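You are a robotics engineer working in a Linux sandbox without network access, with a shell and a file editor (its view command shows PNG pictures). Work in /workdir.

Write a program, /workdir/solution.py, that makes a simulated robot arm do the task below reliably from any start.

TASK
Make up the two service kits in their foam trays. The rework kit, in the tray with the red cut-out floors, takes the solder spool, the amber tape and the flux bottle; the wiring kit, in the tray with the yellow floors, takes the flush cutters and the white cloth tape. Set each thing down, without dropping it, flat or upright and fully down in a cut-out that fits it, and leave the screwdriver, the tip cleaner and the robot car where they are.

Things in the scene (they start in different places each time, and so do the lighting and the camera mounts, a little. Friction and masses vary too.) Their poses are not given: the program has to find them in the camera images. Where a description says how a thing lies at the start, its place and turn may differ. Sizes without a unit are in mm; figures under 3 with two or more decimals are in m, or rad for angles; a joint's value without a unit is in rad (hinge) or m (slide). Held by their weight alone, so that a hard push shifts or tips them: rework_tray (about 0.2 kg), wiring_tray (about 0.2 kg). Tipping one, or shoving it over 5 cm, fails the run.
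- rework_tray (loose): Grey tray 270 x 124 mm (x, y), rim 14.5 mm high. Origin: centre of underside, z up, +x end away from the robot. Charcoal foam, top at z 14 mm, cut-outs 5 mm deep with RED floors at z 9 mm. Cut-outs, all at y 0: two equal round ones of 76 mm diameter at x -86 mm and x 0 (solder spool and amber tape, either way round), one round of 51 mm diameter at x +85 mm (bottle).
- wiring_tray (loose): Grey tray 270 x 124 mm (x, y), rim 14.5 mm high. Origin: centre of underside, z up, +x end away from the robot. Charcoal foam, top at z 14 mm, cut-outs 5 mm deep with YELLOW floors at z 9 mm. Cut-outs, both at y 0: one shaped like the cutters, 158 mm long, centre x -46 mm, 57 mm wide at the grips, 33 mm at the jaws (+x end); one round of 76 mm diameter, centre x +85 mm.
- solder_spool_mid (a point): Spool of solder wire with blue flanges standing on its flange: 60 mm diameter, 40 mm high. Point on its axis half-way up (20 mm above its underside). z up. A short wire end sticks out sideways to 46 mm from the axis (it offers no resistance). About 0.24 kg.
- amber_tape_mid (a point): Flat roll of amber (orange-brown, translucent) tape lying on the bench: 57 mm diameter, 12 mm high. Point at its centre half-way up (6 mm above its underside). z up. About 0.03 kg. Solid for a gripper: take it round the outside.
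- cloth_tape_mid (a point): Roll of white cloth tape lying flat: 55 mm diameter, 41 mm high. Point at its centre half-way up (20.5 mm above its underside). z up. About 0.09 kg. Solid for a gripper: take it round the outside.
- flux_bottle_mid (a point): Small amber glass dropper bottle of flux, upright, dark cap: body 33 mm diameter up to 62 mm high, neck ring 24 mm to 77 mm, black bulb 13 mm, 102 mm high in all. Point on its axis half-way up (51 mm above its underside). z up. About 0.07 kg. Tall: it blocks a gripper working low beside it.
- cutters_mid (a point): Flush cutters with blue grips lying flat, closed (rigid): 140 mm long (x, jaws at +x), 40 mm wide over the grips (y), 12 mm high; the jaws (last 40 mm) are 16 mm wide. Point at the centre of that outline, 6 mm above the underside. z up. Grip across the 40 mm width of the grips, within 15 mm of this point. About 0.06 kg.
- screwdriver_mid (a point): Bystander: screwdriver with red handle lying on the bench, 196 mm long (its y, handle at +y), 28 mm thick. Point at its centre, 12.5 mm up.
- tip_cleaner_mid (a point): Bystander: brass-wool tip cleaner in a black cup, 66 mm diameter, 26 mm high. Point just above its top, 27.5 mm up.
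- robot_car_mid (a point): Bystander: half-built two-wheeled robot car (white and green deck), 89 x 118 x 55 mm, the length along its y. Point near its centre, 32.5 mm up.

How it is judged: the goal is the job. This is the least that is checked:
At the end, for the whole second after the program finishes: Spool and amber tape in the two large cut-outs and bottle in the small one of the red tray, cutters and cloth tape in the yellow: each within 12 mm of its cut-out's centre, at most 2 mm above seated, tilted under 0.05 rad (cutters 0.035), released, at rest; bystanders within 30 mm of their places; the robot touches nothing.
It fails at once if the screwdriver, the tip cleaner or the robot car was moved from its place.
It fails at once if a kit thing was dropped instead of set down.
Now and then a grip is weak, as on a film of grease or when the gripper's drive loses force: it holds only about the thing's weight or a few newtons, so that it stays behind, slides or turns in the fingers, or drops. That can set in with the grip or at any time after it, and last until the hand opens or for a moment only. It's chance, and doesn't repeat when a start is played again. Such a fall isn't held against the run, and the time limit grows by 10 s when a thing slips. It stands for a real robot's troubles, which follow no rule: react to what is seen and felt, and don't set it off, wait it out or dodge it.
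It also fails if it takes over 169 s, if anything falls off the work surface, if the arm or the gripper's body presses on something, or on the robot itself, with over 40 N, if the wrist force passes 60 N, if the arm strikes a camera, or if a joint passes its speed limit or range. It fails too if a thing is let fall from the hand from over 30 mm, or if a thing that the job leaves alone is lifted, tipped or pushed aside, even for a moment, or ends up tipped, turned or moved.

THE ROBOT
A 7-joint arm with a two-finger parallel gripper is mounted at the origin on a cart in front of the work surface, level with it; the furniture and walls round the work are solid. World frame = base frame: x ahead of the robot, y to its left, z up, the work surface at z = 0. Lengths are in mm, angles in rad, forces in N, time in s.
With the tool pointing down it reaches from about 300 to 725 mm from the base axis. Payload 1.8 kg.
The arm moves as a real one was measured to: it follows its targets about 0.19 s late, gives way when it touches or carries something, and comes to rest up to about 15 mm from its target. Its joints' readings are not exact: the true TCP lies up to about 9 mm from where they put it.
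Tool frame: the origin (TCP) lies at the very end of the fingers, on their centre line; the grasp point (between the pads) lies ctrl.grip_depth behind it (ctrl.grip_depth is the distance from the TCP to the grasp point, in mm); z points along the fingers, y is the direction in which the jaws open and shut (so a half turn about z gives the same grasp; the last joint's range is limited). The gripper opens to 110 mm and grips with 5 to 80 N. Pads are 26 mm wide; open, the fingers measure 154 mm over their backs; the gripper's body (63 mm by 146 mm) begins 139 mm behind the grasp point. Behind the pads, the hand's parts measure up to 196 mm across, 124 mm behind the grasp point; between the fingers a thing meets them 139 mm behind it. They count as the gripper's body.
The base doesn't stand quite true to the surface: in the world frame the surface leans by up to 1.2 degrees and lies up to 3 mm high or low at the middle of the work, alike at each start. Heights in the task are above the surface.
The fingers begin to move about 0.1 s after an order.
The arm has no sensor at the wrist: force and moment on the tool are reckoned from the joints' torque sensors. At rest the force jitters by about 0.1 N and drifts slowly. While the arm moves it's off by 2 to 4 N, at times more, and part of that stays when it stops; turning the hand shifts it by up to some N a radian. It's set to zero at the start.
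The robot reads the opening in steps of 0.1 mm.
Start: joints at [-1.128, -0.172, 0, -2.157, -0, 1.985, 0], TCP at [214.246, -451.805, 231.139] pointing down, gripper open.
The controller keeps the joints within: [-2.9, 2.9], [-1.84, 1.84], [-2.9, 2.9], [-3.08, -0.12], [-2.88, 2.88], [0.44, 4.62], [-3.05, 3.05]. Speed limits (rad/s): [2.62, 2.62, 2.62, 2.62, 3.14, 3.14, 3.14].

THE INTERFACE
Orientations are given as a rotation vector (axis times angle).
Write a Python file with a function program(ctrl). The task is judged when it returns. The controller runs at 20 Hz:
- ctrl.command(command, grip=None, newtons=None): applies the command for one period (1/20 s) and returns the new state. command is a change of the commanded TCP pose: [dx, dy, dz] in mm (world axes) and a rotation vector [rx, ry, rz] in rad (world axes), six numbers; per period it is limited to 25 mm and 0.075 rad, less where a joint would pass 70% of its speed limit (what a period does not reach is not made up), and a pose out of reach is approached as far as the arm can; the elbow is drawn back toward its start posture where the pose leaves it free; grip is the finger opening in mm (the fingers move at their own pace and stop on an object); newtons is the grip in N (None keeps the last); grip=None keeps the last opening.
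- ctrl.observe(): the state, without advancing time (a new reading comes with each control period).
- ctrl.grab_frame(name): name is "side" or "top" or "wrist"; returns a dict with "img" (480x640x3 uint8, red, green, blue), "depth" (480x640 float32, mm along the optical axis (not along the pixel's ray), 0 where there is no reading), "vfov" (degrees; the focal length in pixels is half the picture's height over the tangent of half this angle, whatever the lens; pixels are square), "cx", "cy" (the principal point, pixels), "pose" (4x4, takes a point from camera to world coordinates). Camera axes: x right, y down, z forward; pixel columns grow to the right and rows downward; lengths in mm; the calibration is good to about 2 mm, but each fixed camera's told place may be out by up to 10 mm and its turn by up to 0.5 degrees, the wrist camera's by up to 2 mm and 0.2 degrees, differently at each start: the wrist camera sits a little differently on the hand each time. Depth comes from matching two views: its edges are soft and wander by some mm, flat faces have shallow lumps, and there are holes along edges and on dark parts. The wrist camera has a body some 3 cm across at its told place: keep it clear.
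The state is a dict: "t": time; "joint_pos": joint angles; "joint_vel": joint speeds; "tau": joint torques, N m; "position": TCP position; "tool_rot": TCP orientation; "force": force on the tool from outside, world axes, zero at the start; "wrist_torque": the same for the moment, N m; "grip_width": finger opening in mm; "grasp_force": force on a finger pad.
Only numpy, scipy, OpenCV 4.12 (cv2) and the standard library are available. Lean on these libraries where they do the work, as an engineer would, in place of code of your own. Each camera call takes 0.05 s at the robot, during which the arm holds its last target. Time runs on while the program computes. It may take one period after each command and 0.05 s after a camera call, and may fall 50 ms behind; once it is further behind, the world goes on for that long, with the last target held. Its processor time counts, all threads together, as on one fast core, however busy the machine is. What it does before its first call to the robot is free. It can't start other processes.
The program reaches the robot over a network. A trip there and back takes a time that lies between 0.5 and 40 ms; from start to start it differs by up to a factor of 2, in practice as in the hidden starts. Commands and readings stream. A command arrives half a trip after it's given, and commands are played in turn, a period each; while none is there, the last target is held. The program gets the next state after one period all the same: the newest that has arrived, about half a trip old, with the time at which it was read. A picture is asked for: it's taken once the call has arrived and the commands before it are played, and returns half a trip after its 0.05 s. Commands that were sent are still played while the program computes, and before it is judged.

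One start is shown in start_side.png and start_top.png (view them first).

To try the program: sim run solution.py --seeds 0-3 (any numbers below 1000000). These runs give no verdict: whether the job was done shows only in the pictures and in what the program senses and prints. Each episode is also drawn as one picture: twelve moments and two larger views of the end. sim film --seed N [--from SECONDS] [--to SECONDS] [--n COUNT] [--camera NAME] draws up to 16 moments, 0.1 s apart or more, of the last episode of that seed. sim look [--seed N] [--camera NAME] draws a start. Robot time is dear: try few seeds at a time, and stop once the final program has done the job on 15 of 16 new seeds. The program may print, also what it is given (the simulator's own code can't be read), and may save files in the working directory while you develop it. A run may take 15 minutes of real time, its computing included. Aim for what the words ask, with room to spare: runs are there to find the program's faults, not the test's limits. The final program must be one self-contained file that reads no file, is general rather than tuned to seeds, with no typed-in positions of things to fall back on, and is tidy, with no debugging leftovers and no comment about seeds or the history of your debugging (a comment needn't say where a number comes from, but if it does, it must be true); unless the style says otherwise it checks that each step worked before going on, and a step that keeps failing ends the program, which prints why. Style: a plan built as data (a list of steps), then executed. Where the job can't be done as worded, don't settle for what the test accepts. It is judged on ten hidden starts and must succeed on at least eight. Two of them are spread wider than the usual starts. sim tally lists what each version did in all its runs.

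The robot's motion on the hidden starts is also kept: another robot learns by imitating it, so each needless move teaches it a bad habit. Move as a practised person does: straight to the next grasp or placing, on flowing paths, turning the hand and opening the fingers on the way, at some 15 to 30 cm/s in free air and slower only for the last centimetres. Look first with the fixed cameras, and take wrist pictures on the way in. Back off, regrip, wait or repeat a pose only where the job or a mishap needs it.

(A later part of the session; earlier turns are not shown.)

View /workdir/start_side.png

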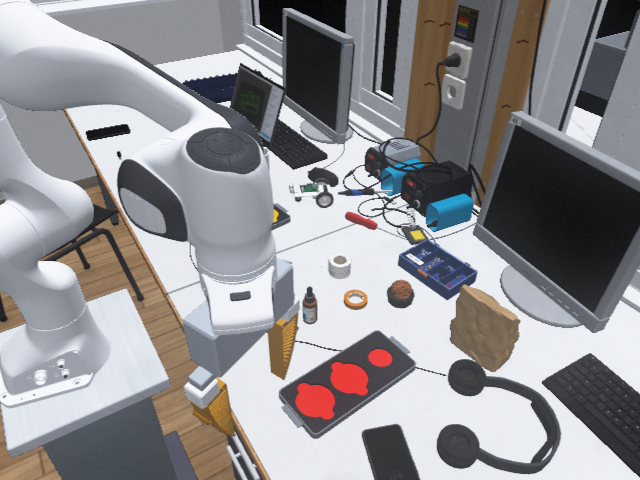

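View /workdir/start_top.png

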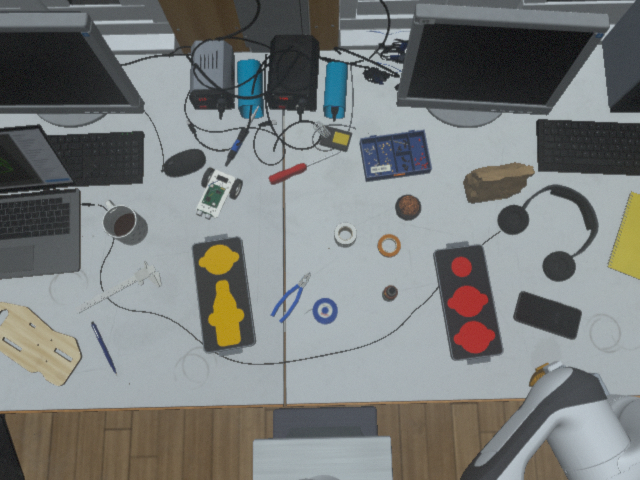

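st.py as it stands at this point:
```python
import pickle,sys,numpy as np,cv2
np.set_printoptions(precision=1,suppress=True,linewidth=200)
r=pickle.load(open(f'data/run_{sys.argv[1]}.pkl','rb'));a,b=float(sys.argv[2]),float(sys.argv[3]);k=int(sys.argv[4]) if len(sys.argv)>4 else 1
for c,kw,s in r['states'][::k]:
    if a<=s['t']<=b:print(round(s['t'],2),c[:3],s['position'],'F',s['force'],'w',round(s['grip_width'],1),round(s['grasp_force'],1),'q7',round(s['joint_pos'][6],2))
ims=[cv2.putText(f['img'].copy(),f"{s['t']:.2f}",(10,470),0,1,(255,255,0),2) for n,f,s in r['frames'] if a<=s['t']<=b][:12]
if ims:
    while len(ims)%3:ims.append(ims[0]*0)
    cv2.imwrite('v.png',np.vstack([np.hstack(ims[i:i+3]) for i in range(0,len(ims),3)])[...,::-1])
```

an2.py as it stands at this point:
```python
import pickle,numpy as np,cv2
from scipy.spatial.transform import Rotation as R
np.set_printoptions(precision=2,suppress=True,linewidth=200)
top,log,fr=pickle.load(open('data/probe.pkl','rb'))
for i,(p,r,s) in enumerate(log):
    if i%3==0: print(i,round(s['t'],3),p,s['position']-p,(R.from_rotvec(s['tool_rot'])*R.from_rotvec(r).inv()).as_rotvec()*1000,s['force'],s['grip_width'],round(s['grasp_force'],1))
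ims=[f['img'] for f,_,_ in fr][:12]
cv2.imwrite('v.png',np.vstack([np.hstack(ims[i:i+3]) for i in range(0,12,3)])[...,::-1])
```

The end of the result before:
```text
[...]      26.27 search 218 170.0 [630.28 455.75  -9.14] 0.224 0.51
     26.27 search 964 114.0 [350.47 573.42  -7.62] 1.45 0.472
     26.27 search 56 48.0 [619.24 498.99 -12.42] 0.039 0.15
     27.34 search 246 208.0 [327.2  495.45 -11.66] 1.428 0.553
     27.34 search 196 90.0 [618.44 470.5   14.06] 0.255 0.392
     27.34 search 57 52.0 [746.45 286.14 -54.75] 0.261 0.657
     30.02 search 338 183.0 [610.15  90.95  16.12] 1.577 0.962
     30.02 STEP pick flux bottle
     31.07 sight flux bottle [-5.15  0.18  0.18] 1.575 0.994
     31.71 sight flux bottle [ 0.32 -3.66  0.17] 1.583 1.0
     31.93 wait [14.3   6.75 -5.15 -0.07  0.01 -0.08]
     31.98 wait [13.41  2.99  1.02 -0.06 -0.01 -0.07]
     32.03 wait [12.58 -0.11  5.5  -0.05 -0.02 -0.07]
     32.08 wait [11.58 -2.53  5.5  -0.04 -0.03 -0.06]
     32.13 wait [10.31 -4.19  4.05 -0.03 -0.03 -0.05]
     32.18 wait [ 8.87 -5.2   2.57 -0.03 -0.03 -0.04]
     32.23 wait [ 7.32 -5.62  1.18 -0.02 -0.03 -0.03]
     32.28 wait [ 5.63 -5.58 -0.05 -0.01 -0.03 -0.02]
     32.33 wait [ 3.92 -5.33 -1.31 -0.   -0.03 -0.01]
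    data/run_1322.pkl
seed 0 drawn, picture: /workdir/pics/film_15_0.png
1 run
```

```bash
cd /workdir; python3 st.py 1322 6.7 11.7 1 | head -90; cat > er.py <<'E'
import pickle,sys,numpy as np
np.set_printoptions(precision=1,suppress=True,linewidth=220)
r=pickle.load(open(f'data/run_{sys.argv[1]}.pkl','rb'));a,b=float(sys.argv[2]),float(sys.argv[3]);k=int(sys.argv[4])
for e in np.array(r['err'])[::k]:
    if a<=e[0]<=b:print(round(e[0],2),'tgt',e[1:4],'hand',e[13:16],'err',e[19:22],e[22:25]*1e3,'bias',e[25:28],e[28:31]*1e3)
E
python3 er.py 1322 4 10.5 2
```

View /workdir/v.png

```text
6.7 [-0.2 -0.3 -0.1] [321.1 305.6  12.1] F [-6.1  0.  -0.5] w 52.5 40.0 q7 0.96
6.75 [-0.1 -0.3  0. ] [321.1 305.5  11.3] F [-6.7 -0.  -0.4] w 52.5 40.0 q7 0.96
6.88 [-0.1 -0.3  0. ] [320.9 305.    9.9] F [-8.2  0.6  1.7] w 52.5 40.0 q7 0.96
6.92 [0. 0. 0.] [321.  305.    9.9] F [-7.9  0.1  2.1] w 52.5 40.0 q7 0.96
6.97 [0. 0. 0.] [321.  305.1   9.9] F [-7.7  0.6  0.1] w 55.5 0.7 q7 0.96
7.03 [0. 0. 0.] [321.1 305.1   9.8] F [-7.6  0.3 -0.7] w 66.5 0.0 q7 0.96
7.2 [-0.   0.   0.2] [321.  304.9   9.6] F [-7.5  1.  -0.3] w 73.3 0.0 q7 0.96
7.25 [-0.3 -0.4  1.1] [320.9 304.9   9.5] F [-7.3  0.7 -0.6] w 73.4 0.0 q7 0.96
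7.3 [-0.3 -0.3  2.8] [320.9 304.9   9.5] F [-7.2  0.6 -0.4] w 70.4 0.0 q7 0.96
7.35 [-0.2 -0.2  5. ] [320.9 304.9   9.5] F [-7.2  0.6 -0.5] w 60.8 0.0 q7 0.96
7.4 [ 0.2 -0.6  7.1] [320.9 304.9   9.5] F [-7.1  0.4 -0.4] w 57.0 0.0 q7 0.96
7.45 [ 1.  -1.5  8.9] [320.9 304.9   9.6] F [-7.  -0.  -1.3] w 55.7 0.7 q7 0.96
7.5 [ 2.1 -2.8 10. ] [321.3 305.1  10.1] F [-6.5  0.6 -1.4] w 55.3 1.6 q7 0.96
7.55 [ 3.3 -4.4 10.4] [322.5 305.6  11.9] F [-6.5  1.2 -2.8] w 55.1 1.9 q7 0.96
7.6 [ 4.5 -6.2 10.7] [324.3 305.5  15.1] F [-5.4  0.5 -4.2] w 55.1 2.0 q7 0.96
7.65 [ 5.6 -7.8 11. ] [326.  304.2  20.1] F [-6.2 -0.  -4.1] w 55.1 2.1 q7 0.96
7.7 [ 6.7 -9.1 11.2] [328.3 301.6  27. ] F [-6.8  1.  -4.9] w 55.1 2.1 q7 0.95
7.75 [  7.6 -10.   11.4] [331.9 297.6  35.9] F [-6.7  0.4 -3.9] w 55.1 2.1 q7 0.94
7.8 [  8.1 -10.5  11. ] [336.8 292.   46.4] F [-7.8  0.3 -3.2] w 55.1 2.1 q7 0.92
7.85 [  8.2 -10.6   9.7] [342.9 284.9  58.2] F [-5.9  0.5 -2.3] w 55.1 2.1 q7 0.9
7.9 [  8.2 -10.6   7.5] [349.9 276.7  70.9] F [-6.5  1.3 -2.4] w 55.1 2.1 q7 0.87
7.95 [  8.2 -10.7   5.1] [357.7 267.5  83.9] F [-8.9  0.4 -1.1] w 55.1 2.1 q7 0.84
8.0 [  8.3 -10.7   2.8] [365.9 257.3  96.6] F [-7.7  0.8 -0.7] w 55.1 2.1 q7 0.81
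8.05 [  8.4 -10.7   1.1] [374.2 246.6 108.3] F [-5.8  1.  -1. ] w 55.1 2.1 q7 0.78
8.1 [  8.5 -10.7   0.3] [382.5 235.6 118.4] F [-6.1  0.6 -0.7] w 55.1 2.1 q7 0.75
8.15 [  8.6 -10.6   0.1] [390.5 224.5 126.3] F [-6.9 -0.9 -0.1] w 55.1 2.1 q7 0.72
8.2 [ 14.2 -16.9   0.1] [398.2 213.4 131.8] F [-7.4 -0.5  1.2] w 55.1 2.1 q7 0.69
8.32 [ 15.6 -17.6   0.1] [416.5 185.6 137.3] F [-6.8 -2.9  1.4] w 55.1 2.1 q7 0.61
8.38 [ 10.7 -10.9  -0.2] [423.4 175.1 137.6] F [-7.2 -2.4 -1.1] w 55.1 2.1 q7 0.58
8.43 [ 10.3 -10.4  -0.2] [429.6 165.9 137.3] F [-7.6 -0.5 -0.6] w 55.1 2.1 q7 0.56
8.47 [ 9.  -8.9 -0.3] [436.2 156.9 136.8] F [-6.4 -0.8 -1.6] w 55.1 2.1 q7 0.54
8.53 [ 7.5 -7.2 -0.9] [443.9 147.7 136.5] F [-8.1 -0.7 -2. ] w 55.1 2.1 q7 0.52
8.57 [ 5.6 -5.3 -1.9] [452.6 138.3 136.3] F [-7.9 -0.9 -2. ] w 55.1 2.1 q7 0.49
8.62 [ 4.4 -4.1 -3.3] [461.6 129.  136. ] F [-8.1 -1.7 -1.8] w 55.1 2.1 q7 0.47
8.68 [ 3.3 -2.9 -4.8] [470.5 120.3 135.4] F [-5.9 -1.3 -0.6] w 55.1 2.1 q7 0.45
8.72 [ 2.1 -1.7 -6.1] [478.8 112.6 134.3] F [-5.8 -1.2  0.1] w 55.1 2.1 q7 0.44
8.78 [ 1.1 -0.8 -4.9] [485.6 106.1 132.3] F [-5.2 -1.4 -0.2] w 55.1 2.1 q7 0.42
8.82 [ 0.7 -0.4 -3. ] [490.4 100.9 129.1] F [-6.2 -0.4 -0.6] w 55.1 2.1 q7 0.41
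8.88 [ 0.5 -0.2 -0.8] [493.2  97.1 125. ] F [-6.  -0.6 -0.5] w 55.1 2.1 q7 0.41
8.93 [ 0.6 -0.1 -0.1] [494.3  94.8 120.1] F [-5.5 -1.5  0.7] w 55.1 2.1 q7 0.4
8.97 [ 0.8 -0.  -0.1] [494.5  93.5 115.3] F [-5.8 -3.5  0.2] w 55.1 2.1 q7 0.4
9.03 [ 0.9 -0.  -0.1] [494.6  93.1 111.1] F [-8.1 -2.4 -1.3] w 55.1 2.1 q7 0.4
9.07 [ 0.9 -0.1 -0. ] [494.8  92.9 107.8] F [-7.6 -2.8 -0.9] w 55.1 2.1 q7 0.4
9.12 [ 0.8 -0.1  0.1] [495.5  92.8 106. ] F [-7.8 -1.5  1.4] w 55.1 2.2 q7 0.4
9.18 [ 0.6 -0.1  0.2] [496.6  92.9 105.6] F [-7.3 -1.   2. ] w 55.1 2.2 q7 0.4
9.22 [ 0.4 -0.1 -1.6] [498.1  93.1 106.3] F [-8.5 -1.9  1.6] w 55.1 2.2 q7 0.4
9.28 [ 0.3 -0.2 -3.6] [499.5  93.4 106.8] F [-7.9 -1.2  1.7] w 55.1 2.2 q7 0.4
9.32 [ 0.2 -0.3 -8.9] [500.8  93.6 107.2] F [-7.2 -1.   0.3] w 55.1 2.2 q7 0.4
9.46 [  0.2  -0.4 -12. ] [504.3  94.3 106.2] F [-8.1 -2.   3. ] w 55.1 2.3 q7 0.4
9.51 [-0.3 -0.5 -7.6] [505.4  94.4 105. ] F [-6.4 -1.9  2.2] w 55.1 2.4 q7 0.4
9.56 [-0.4 -0.5 -7.7] [506.5  94.5 103.5] F [-7.6 -1.9  4. ] w 55.1 2.4 q7 0.4
9.61 [-0.5 -0.5 -7.7] [507.8  94.5 100.7] F [-6.8 -2.2  2.5] w 55.1 2.3 q7 0.4
9.66 [-0.6 -0.4 -7.8] [507.9  94.1  95.2] F [-6.7 -3.   2.1] w 55.1 2.3 q7 0.4
9.71 [-0.5 -0.3 -7.5] [507.1  93.4  87.5] F [-6.6 -2.1  0.3] w 55.1 2.3 q7 0.4
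9.76 [-0.2 -0.2 -6.7] [505.9  92.5  78.5] F [-5.9 -1.5  0.4] w 55.1 2.3 q7 0.4
9.81 [-0.  -0.1 -5.6] [504.5  91.5  68.8] F [-4.9 -1.9  1.5] w 55.1 2.3 q7 0.4
9.86 [ 0.2  0.  -4.4] [503.2  90.6  59.1] F [-6.9 -0.5  0.5] w 55.1 2.3 q7 0.4
9.91 [ 0.3  0.1 -3.2] [502.1  89.9  49.9] F [-6.3 -1.4  1.5] w 55.1 2.3 q7 0.4
9.96 [ 0.4  0.2 -2.1] [501.3  89.3  41.6] F [-7.1 -3.6 -0.5] w 55.1 2.3 q7 0.4
10.01 [ 0.4  0.2 -1.3] [501.   88.9  34.5] F [-8.2 -1.7 -2.3] w 55.1 2.3 q7 0.4
10.06 [ 0.3  0.2 -0.9] [501.   88.6  28.8] F [-6.   0.4 -0.5] w 55.1 2.3 q7 0.4
10.11 [ 0.3  0.2 -0.6] [501.4  88.6  24.4] F [-6.3  0.6  1.1] w 55.1 2.3 q7 0.4
10.16 [ 0.2  0.2 -0.3] [501.9  88.7  21.4] F [-5.  -0.1  0.1] w 55.1 2.3 q7 0.4
10.21 [ 0.1  0.2 -0. ] [502.4  88.8  19.5] F [-6.2 -1.4 -1.1] w 55.1 2.3 q7 0.4
10.26 [0.1 0.2 0.1] [503.   89.   18.5] F [-6.  -2.1 -0.8] w 55.1 2.3 q7 0.4
10.31 [-0.   0.1  0.1] [503.6  89.2  18.3] F [-5.8 -2.4 -0.5] w 55.1 2.3 q7 0.4
10.36 [-0.1  0.1  0.1] [504.2  89.4  18.5] F [-6.3 -2.6  0.5] w 55.1 2.3 q7 0.4
10.41 [0. 0. 0.] [504.7  89.6  18.6] F [-6.6 -1.5 -0.2] w 55.1 2.3 q7 0.4
10.46 [0. 0. 0.] [505.1  89.7  18.7] F [-6.5 -1.1 -1. ] w 52.7 41.2 q7 0.4
10.51 [0. 0. 0.] [505.3  89.7  18.8] F [-6.7 -0.8 -0.8] w 52.7 40.0 q7 0.4
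10.56 [0. 0. 0.] [505.4  89.7  18.8] F [-7.  -0.9 -0.7] w 52.7 40.0 q7 0.4
10.61 [0. 0. 0.] [505.5  89.8  18.8] F [-6.8 -1.1 -0.8] w 53.8 12.6 q7 0.4
10.66 [0. 0. 0.] [505.6  89.8  18.8] F [-6.5 -1.2 -0.7] w 54.6 3.6 q7 0.4
10.71 [0. 0. 0.] [505.5  89.8  18.8] F [-6.7 -1.1 -0.7] w 55.0 2.7 q7 0.4
10.76 [0. 0. 0.] [505.5  89.8  18.8] F [-6.9 -1.2 -0.5] w 55.0 2.4 q7 0.4
10.98 [-0.   0.   0.1] [505.5  90.   18.8] F [-6.7 -0.9 -0.5] w 55.1 2.3 q7 0.4
11.03 [-0.4  0.1  0.9] [505.5  89.9  18.8] F [-6.8 -1.  -0.6] w 55.1 2.3 q7 0.4
11.08 [-0.3  0.2  2.2] [505.5  90.   18.8] F [-6.8 -1.  -0.6] w 55.1 2.3 q7 0.4
11.13 [-0.3  0.2  3.8] [505.5  90.   18.8] F [-6.9 -1.2 -0.6] w 55.1 2.3 q7 0.4
11.18 [-0.2  0.2  5.3] [505.5  90.   18.8] F [-6.9 -1.1 -0.9] w 55.1 2.3 q7 0.4
11.23 [-0.1  0.2  6.3] [505.5  90.1  18.8] F [-7.2 -1.1 -1.3] w 55.1 2.3 q7 0.4
11.28 [0.2 0.2 6.8] [505.8  90.3  19.3] F [-7.8 -1.4 -2.3] w 55.1 2.3 q7 0.4
11.33 [0.6 0.1 6.5] [506.6  90.6  20.8] F [-8.2 -1.6 -3.5] w 55.1 2.3 q7 0.4
11.38 [1.  0.  5.7] [508.   91.   23.4] F [-8.  -0.3 -2.5] w 55.1 2.3 q7 0.4
11.43 [ 1.4 -0.1  4.4] [508.7  91.1  27.2] F [-6.4 -0.6 -4.6] w 55.1 2.3 q7 0.4
11.48 [ 2.  -0.1  2.9] [508.5  90.5  32.3] F [-7.4 -1.2 -4.7] w 55.1 2.3 q7 0.4
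11.53 [ 2.8 -0.1  1.7] [507.6  89.8  38.4] F [-6.9  0.2 -1.6] w 55.1 2.3 q7 0.39
11.58 [3.6 0.  0.9] [506.5  89.1  45.3] F [-6.5 -0.  -3.1] w 55.1 2.3 q7 0.38
11.63 [4.2 0.1 0.6] [505.1  88.3  52.8] F [-8.1 -1.2 -1.6] w 55.1 2.3 q7 0.37
11.68 [7.2 0.1 0.3] [503.9  87.4  60.8] F [-6.7 -1.  -1.1] w 55.1 2.3 q7 0.36
4.07 tgt [449.1 -17.1  42.5] hand [456.3 -25.5   8. ] err [ 3.4  0.8 -3.4] [0.2 1.2 0.2] bias [-8.  -1.5  1.6] [  4.6   8.3 -13.2]
4.17 tgt [443.   -1.8  61.3] hand [458.6 -24.5  12.9] err [ 6.4  0.2 -8.9] [-3.4 -3.1  6. ] bias [-6.9 -1.5  0.8] [  4.3   7.9 -12.5]
4.27 tgt [434.2  20.4  74.3] hand [458.1 -18.8  24.5] err [  8.5  -0.5 -14.2] [-4.6 -2.8  6.9] bias [-5.  -1.6 -1. ] [  3.    6.8 -10.3]
4.44 tgt [417.8  61.8  78.7] hand [451.8   9.8  57.3] err [ 13.6  -0.7 -11.4] [-1.2 -4.1  4.9] bias [-2.7 -1.9 -3.3] [ 1.9  6.3 -9. ]
4.54 tgt [407.6  87.8  78. ] hand [445.4  33.9  73.4] err [16.9 -0.9 -3.8] [-12.7 -11.7   9.3] bias [ 1.8 -2.3 -4.7] [-0.1  4.5 -7.4]
4.64 tgt [397.3 113.8  77.2] hand [434.1  60.3  81.1] err [13.5  5.6  2.5] [ -0.2 -15.2  10.6] bias [ 5.6 -1.9 -4.5] [-2.9  0.5 -4.6]
4.74 tgt [387.  139.8  76.3] hand [418.4  88.   82.1] err [8.8 5.4 3.9] [ -3.5 -14.    7.2] bias [ 7.3  0.1 -3.7] [-1.6 -3.  -2.5]
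4.84 tgt [376.7 165.8  75.5] hand [401.8 114.1  80. ] err [2.5 5.5 2.6] [ -1.9 -11.4   2.1] bias [ 7.9  1.3 -3.2] [-2.2 -5.3 -2.1]
4.94 tgt [366.4 191.8  74.6] hand [387.2 138.1  77.4] err [-1.9  3.5  0.9] [-1.6 -9.3 -1.7] bias [ 7.4  2.1 -3. ] [-2.8 -7.2 -2.6]
5.04 tgt [356.1 217.8  73.6] hand [375.  161.3  75.6] err [-3.7  0.7 -0. ] [-1.9 -8.  -3.4] bias [ 6.4  2.4 -3. ] [-3.1 -8.8 -3.5]
5.14 tgt [342.8 251.4  68.7] hand [364.1 183.9  75. ] err [-4.4 -2.8  0.2] [-2.7 -9.5 -3.6] bias [ 5.5  1.9 -3. ] [ -3.6 -10.5  -4.2]
5.32 tgt [328.6 279.2  56.7] hand [342.7 226.4  74. ] err [-6.  -9.9  2.8] [ -8.2 -13.7  -4.2] bias [ 4.1  0.1 -2.9] [ -4.1 -13.8  -5.3]
5.42 tgt [321.1 292.4  43.5] hand [331.9 245.9  71.7] err [-9.2 -9.2  4.3] [-3.8 -9.3 -5.4] bias [ 2.3 -2.8 -2.3] [ -6.7 -17.2  -6.4]
5.52 tgt [317.6 298.1  30.4] hand [321.7 265.1  65.7] err [-9.8 -8.8  6.9] [-6.3 -4.  -5.9] bias [-0.3 -4.2 -1.5] [ -6.2 -17.6  -7.8]
5.62 tgt [316.8 298.9  22.1] hand [315.2 280.7  55.3] err [-7.5 -8.7  9.1] [-7.2 -1.7 -4.1] bias [-2.  -6.  -0.3] [ -8.6 -17.6  -8.9]
5.72 tgt [316.7 298.8  20.2] hand [312.1 290.2  41.8] err [-6.3 -6.6  8.6] [-0.4  3.7 -2.5] bias [-3.1 -7.8  1.1] [ -9.7 -17.6  -9.3]
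5.82 tgt [316.6 298.8  20.3] hand [310.9 294.5  29.1] err [-6.1 -4.3  5.2] [ 6.1 13.8 -2.2] bias [-4.3 -8.7  2.1] [ -8.1 -15.3  -9.7]
5.92 tgt [316.6 298.8  20.3] hand [311.8 295.9  20.7] err [-4.9 -2.9  0.1] [ 9.1 23.3 -2.1] bias [-5.6 -9.2  2.4] [ -5.7 -10.1 -10.2]
6.02 tgt [316.6 298.7  17. ] hand [314.1 296.7  16.9] err [-2.5 -2.1 -3.3] [ 8.6 26.4 -1.5] bias [-6.3 -9.6  2. ] [ -3.7  -3.8 -10.6]
6.2 tgt [317.8 300.6  15.7] hand [317.9 298.3  16.1] err [ 1.3 -0.5 -2.7] [ 6.7 17.7 -0.1] bias [-6.1 -9.9  1.3] [ -2.    1.4 -10.6]
6.3 tgt [318.8 301.9  13.5] hand [318.5 299.7  16.3] err [ 1.8  0.8 -0.6] [ 6.3 12.6  0.6] bias [-5.6 -9.8  1.1] [ -0.5   4.8 -10.6]
6.4 tgt [319.3 302.6  11.2] hand [319.8 302.   16.6] err [2.2 1.8 0.7] [5.3 7.3 0.9] bias [-5.1 -9.4  1.1] [  0.7   6.2 -10.3]
6.5 tgt [319.5 302.8   9.4] hand [320.7 304.1  15.9] err [2.1 2.4 1.9] [4.1 4.1 0.2] bias [-4.7 -8.8  1.2] [  1.6   6.8 -10.2]
6.6 tgt [319.6 302.9   9. ] hand [321.1 305.2  14.2] err [1.9 2.8 2.5] [ 3.   3.1 -0.3] bias [-4.3 -8.2  1.3] [  2.2   7.3 -10.3]
6.7 tgt [319.6 303.    9. ] hand [321.1 305.6  12.1] err [1.6 2.8 2.3] [ 1.9  3.9 -0.6] bias [-3.9 -7.6  1.5] [  2.6   8.1 -10.4]
6.88 tgt [319.6 303.    9. ] hand [320.9 305.    9.9] err [1.3 2.  0.9] [ 0.3  5.3 -0.7] bias [-3.6 -7.   1.5] [  2.8   9.1 -10.6]
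6.98 tgt [319.6 303.    9. ] hand [321.  305.1   9.9] err [1.4 2.1 0.9] [ 0.1  4.8 -0.5] bias [-3.6 -7.   1.5] [  2.8   9.1 -10.6]
7.2 tgt [319.6 303.    9.1] hand [321.  304.9   9.6] err [1.3 1.9 0.6] [ 0.1  4.3 -0.4] bias [-3.6 -7.   1.5] [  2.8   9.1 -10.6]
7.3 tgt [319.5 303.   13.1] hand [320.9 304.9   9.5] err [1.3 1.9 0.5] [ 0.3  4.2 -0.5] bias [-3.1 -6.4  1.6] [  2.9  10.7 -10.7]
7.4 tgt [319.8 302.7  25.3] hand [320.9 304.9   9.5] err [1.3 1.9 0.2] [ 0.4  4.1 -0.6] bias [-2.9 -5.9  1.7] [  3.   11.6 -10.9]
7.5 tgt [323.1 298.8  44.1] hand [321.3 305.1  10.1] err [ 1.8  2.1 -2.5] [0.6 2.7 0.1] bias [-2.6 -5.6  1.6] [  3.1  12.3 -11. ]
7.6 tgt [331.6 288.8  64.4] hand [324.3 305.5  15.1] err [ 4.3  2.9 -7.9] [-1.6 -4.8  4.2] bias [-1.9 -5.   0.9] [  3.2  12.  -10.5]
7.7 tgt [345.3 272.6  85. ] hand [328.3 301.6  27. ] err [  5.7   2.3 -13.3] [-6.5 -9.8  2.6] bias [-0.5 -4.3 -0.8] [ 1.9  9.6 -9.1]
7.8 tgt [362.4 252.4 105.2] hand [336.8 292.   46.4] err [  6.7   1.4 -14. ] [ -8.4 -13.8  -1.3] bias [ 0.9 -4.  -3. ] [-0.2  6.6 -9.2]
7.9 tgt [380.3 231.4 120.6] hand [349.9 276.7  70.9] err [  7.3   1.  -10. ] [ -8.1 -18.1  -3.4] bias [ 2.5 -3.9 -4.8] [ -2.1   3.  -10.4]
8.0 tgt [398.3 210.2 127.6] hand [365.9 257.3  96.6] err [ 6.9  0.9 -4.4] [ -7.3 -22.1  -1.8] bias [ 4.  -3.7 -5.7] [ -3.6  -1.6 -11.1]
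8.1 tgt [416.5 188.9 129. ] hand [382.5 235.6 118.4] err [5.7 0.  1.2] [ -8.  -24.4   3.9] bias [ 5.3 -3.6 -5.8] [ -5.1  -7.  -10.7]
8.2 tgt [440.1 161.2 129.9] hand [398.2 213.4 131.8] err [ 3.4 -1.   5.8] [ -9.1 -23.3  11.6] bias [ 6.2 -3.8 -5.1] [ -7.  -12.4  -8.4]
8.38 tgt [466.1 132.2 131.1] hand [423.4 175.1 137.6] err [-4.8 -0.1  8.2] [-10.8 -13.6  21.1] bias [ 6.  -4.3 -3.8] [ -9.4 -16.6  -3.6]
8.48 tgt [483.5 113.  131.7] hand [436.2 156.9 136.8] err [-7.  -0.7  6.8] [-10.3  -8.2  22.5] bias [ 4.  -4.2 -2.6] [-12.4 -18.8   2.3]
8.57 tgt [495.  100.1 129.7] hand [452.6 138.3 136.3] err [-8.5  0.6  5.5] [-7.3 -5.  20.9] bias [ 2.4 -4.5 -1.8] [-14.1 -19.5   6.8]
8.68 tgt [500.5  93.9 122.2] hand [470.5 120.3 135.4] err [-9.3  3.2  4. ] [-5.6 -3.3 18.1] bias [ 0.2 -3.8 -1.2] [-14.9 -20.   10.5]
8.78 tgt [502.   92.3 111.6] hand [485.6 106.1 132.3] err [-6.9  3.2  2.4] [-5.1 -1.3 13.4] bias [-1.6 -2.8 -0.8] [-16.  -20.7  13.7]
8.88 tgt [502.1  92.2 108. ] hand [493.2  97.1 125. ] err [-6.1  1.9  1.4] [-4.7  8.4  5.2] bias [-2.6 -2.3 -0.6] [-17.1 -19.9  15.4]
8.98 tgt [502.2  92.2 108. ] hand [494.5  93.5 115.3] err [-7.2  0.9  1.2] [-3.1 22.9 -4.8] bias [-3.9 -2.2 -0.5] [-17.9 -15.5  14.5]
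9.07 tgt [502.2  92.2 108. ] hand [494.8  92.9 107.8] err [-7.3  0.7 -0.9] [ -1.6  31.3 -11.1] bias [-5.7 -2.1 -0.4] [-18.2  -8.   11.8]
9.18 tgt [502.2  92.2 108. ] hand [496.6  92.9 105.6] err [-5.5  0.8 -2.4] [ -0.7  30.  -12. ] bias [-7.1 -2.  -0.7] [-18.3  -0.7   8.7]
9.28 tgt [502.3  92.1 102.5] hand [499.5  93.4 106.8] err [-2.6  1.2 -1.2] [ 0.1 23.  -9.8] bias [-7.7 -1.7 -1.1] [-18.3   4.5   6.5]
9.46 tgt [502.7  91.7  81.5] hand [504.3  94.3 106.2] err [2.  2.2 1.9] [ 0.7  9.2 -4.4] bias [-7.7 -1.4 -1.2] [-18.2   7.8   5.1]
9.56 tgt [502.9  91.4  66.5] hand [506.5  94.5 103.5] err [4.1 2.6 7.9] [ 0.8  2.2 -1.8] bias [-6.8 -0.7 -0.9] [-17.9   8.9   4.4]
9.66 tgt [503.2  91.2  51.5] hand [507.9  94.1  95.2] err [5.3 2.4 9.7] [ 0.6 -4.4  0.6] bias [-5.4 -0.1 -0.4] [-17.8   7.8   4.6]
9.76 tgt [503.4  90.9  37.8] hand [505.9  92.5  78.5] err [3. 1. 9.] [ 0.5 -2.9 -1. ] bias [-4.4  0.2  0.1] [-17.7   6.2   4.9]
9.86 tgt [503.6  90.7  28.2] hand [503.2  90.6  59.1] err [ 0.  -0.6  4.6] [ 0.5  2.  -4.4] bias [-4.4  0.1  0.5] [-17.6   6.5   4.1]
9.96 tgt [503.7  90.7  23.1] hand [501.3  89.3  41.6] err [-2.  -1.7  0.9] [ 0.7  6.5 -7.7] bias [-5.  -0.3  0.7] [-17.5   8.1   2.3]
10.06 tgt [503.7  90.6  20.8] hand [501.   88.6  28.8] err [-2.5 -2.1 -1.5] [ 1.1  8.6 -9.7] bias [-5.7 -0.8  0.6] [-17.3  10.1   0.2]
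10.16 tgt [503.7  90.6  19.8] hand [501.9  88.7  21.4] err [-1.8 -2.  -2.8] [ 1.7  8.  -9.9] bias [-6.1 -1.2  0.5] [-16.9  12.   -2.1]
10.26 tgt [503.8  90.6  19.7] hand [503.   89.   18.5] err [-0.7 -1.6 -2.8] [ 2.1  5.7 -8.9] bias [-6.3 -1.6  0.4] [-16.5  13.4  -4. ]
10.36 tgt [503.8  90.6  19.7] hand [504.2  89.4  18.5] err [ 0.4 -1.2 -1.6] [ 2.3  2.6 -7.2] bias [-6.2 -1.8  0.2] [-16.   14.   -5.6]
10.46 tgt [503.8  90.6  19.7] hand [505.1  89.7  18.7] err [ 1.3 -0.9 -1. ] [ 2.4  0.3 -5.8] bias [-6.2 -1.8  0.2] [-16.   14.   -5.6]
```

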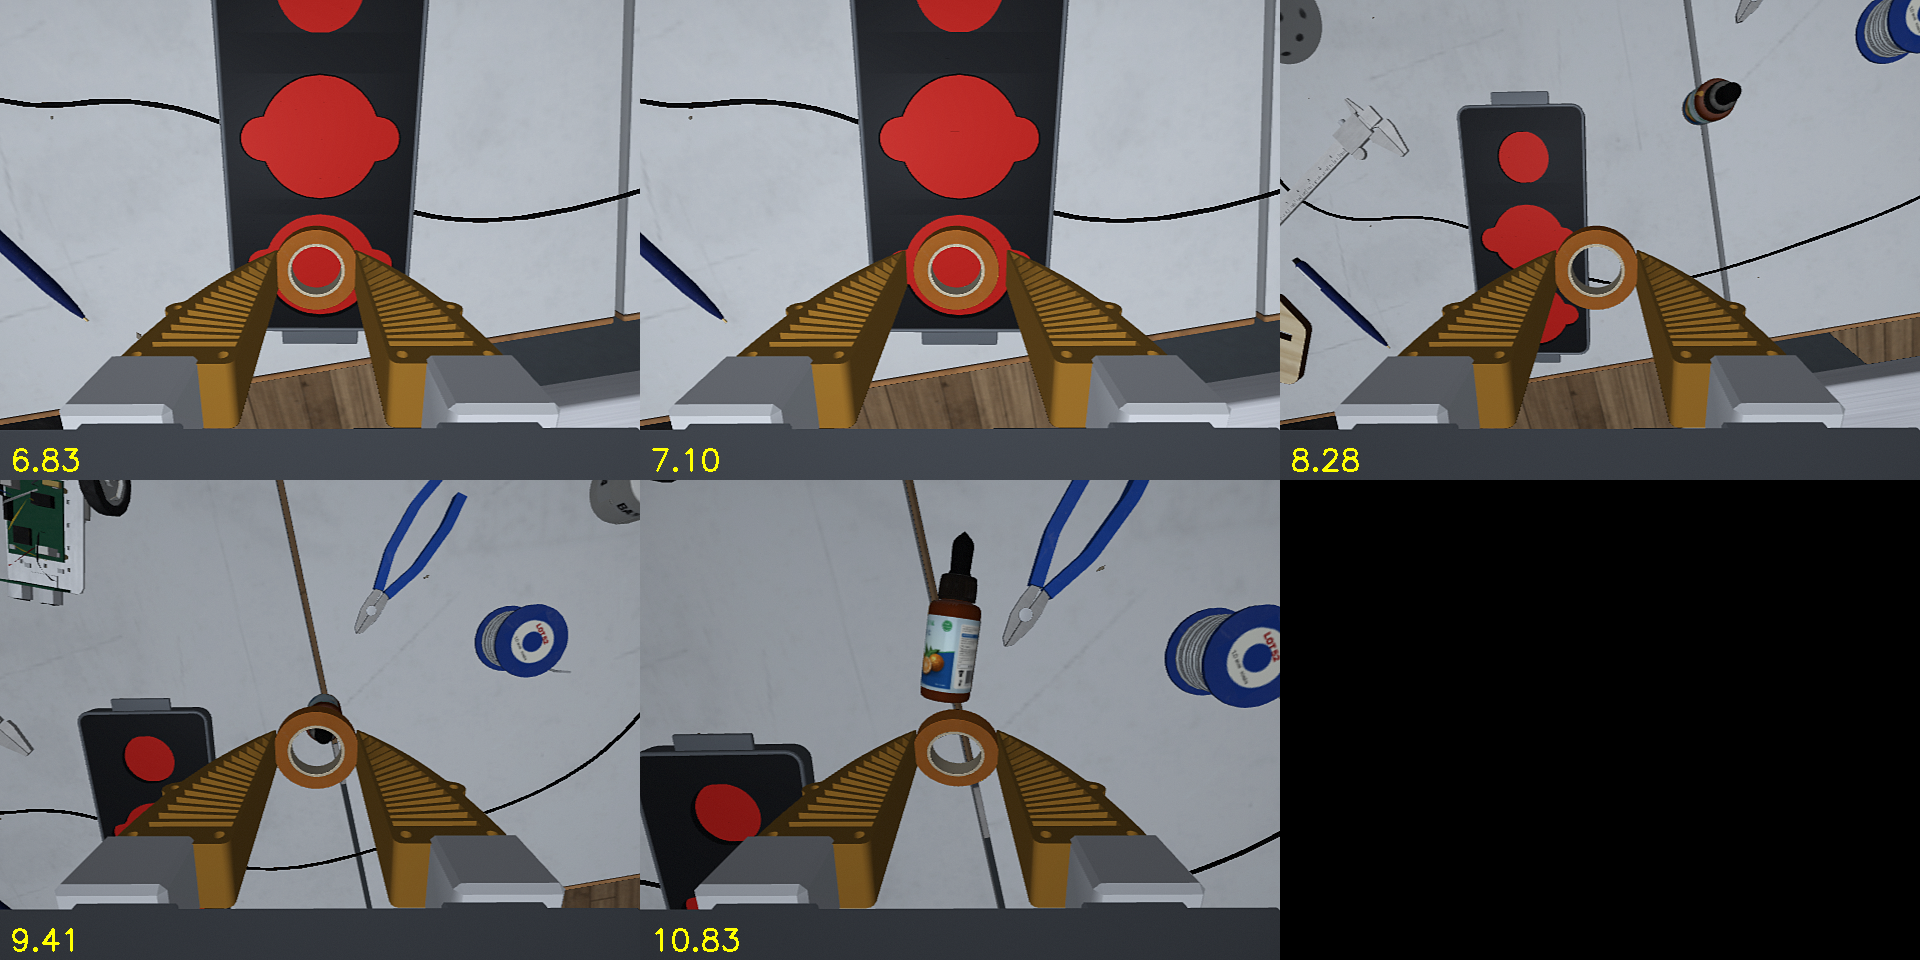

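```bash
cd /workdir; cat > idn.py <<'E'
import pickle,sys
_rec={}
exec(open('p1.py').read()+open('p2.py').read())
np.set_printoptions(precision=2,suppress=True,linewidth=200)
def vec(p,r,y):
    T=pose(*p);T[:3,:3]=Rotation.from_rotvec(r).as_matrix();return hand_vector(T,y)
sets=[]
top,log,fr=pickle.load(open('data/probe.pkl','rb'));log=log[:515]
sets.append((np.array([s['t'] for _,_,s in log]),np.array([vec(p,r,0) for p,r,_ in log]),np.array([s['joint_pos'] for _,_,s in log])))
for a in sys.argv[1:]:
    n,T=a.split(':');e=np.array(pickle.load(open(f'data/run_{n}.pkl','rb'))['err']);e=e[e[:,0]<float(T)];sets.append((e[:,0],e[:,7:13],e[:,31:38]))
D=[];sc=np.array([1,1,1,300,300,300])
for t,sent,q in sets:
    tt=np.arange(t[0],t[-1],.05)
    # hold during gaps
    th=np.sort(np.r_[t,t[1:][np.diff(t)>.06]-.05]);idx=np.searchsorted(t,th+1e-6)-1
    S=np.array([np.interp(tt,th,c) for c in sent[idx].T]).T;Q=np.array([np.interp(tt,t,c) for c in q.T]).T
    C=[]
    for i in range(len(tt)):
        j=Q[min(i+4,len(tt)-1)].copy();G=hand_pose(S[i])
        for _ in range(3):
            T,J=kinematics(j);j+=np.linalg.pinv(sc[:,None]*J)@(sc*np.r_[(G-T)[:3,3],cv2.Rodrigues(G[:3,:3]@T[:3,:3].T)[0].ravel()])
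        C.append(j)
    D.append((np.array(C),Q))
pickle.dump(D,open('data/idn.pkl','wb'))
W=1800;im=np.full((7*200,W,3),255,'u1')
C=np.vstack([d[0] for d in D]);Q=np.vstack([d[1] for d in D]);n=min(len(C)-5,900)
for j in range(7):
    e=(Q[4:n+4,j]-C[:n,j])*1e3;v=np.gradient(C[:n,j])*20;x=np.arange(n)*2
    im[j*200+100]=180;im[j*200+60]=230;im[j*200+140]=230
    cv2.polylines(im,[np.c_[x,j*200+100-np.clip(e*4,-99,99)].astype('i4')],0,(0,0,255));cv2.polylines(im,[np.c_[x,j*200+100+np.clip(v*150,-99,99)].astype('i4')],0,(255,0,0))
cv2.imwrite('v.png',im)
E
python3 idn.py 1322:11.5 1230:5
```

View /workdir/v.png

```text
Traceback (most recent call last):
  File "/workdir/idn.py", line 11, in <module>
    n,T=a.split(':');e=np.array(pickle.load(open(f'data/run_{n}.pkl','rb'))['err']);e=e[e[:,0]<float(T)];sets.append((e[:,0],e[:,7:13],e[:,31:38]))
                                ~~~~~~~~~~~~~~~~~~~~~~~~~~~~~~~~~~~~~~~~~~~^^^^^^^
KeyError: 'err'
```

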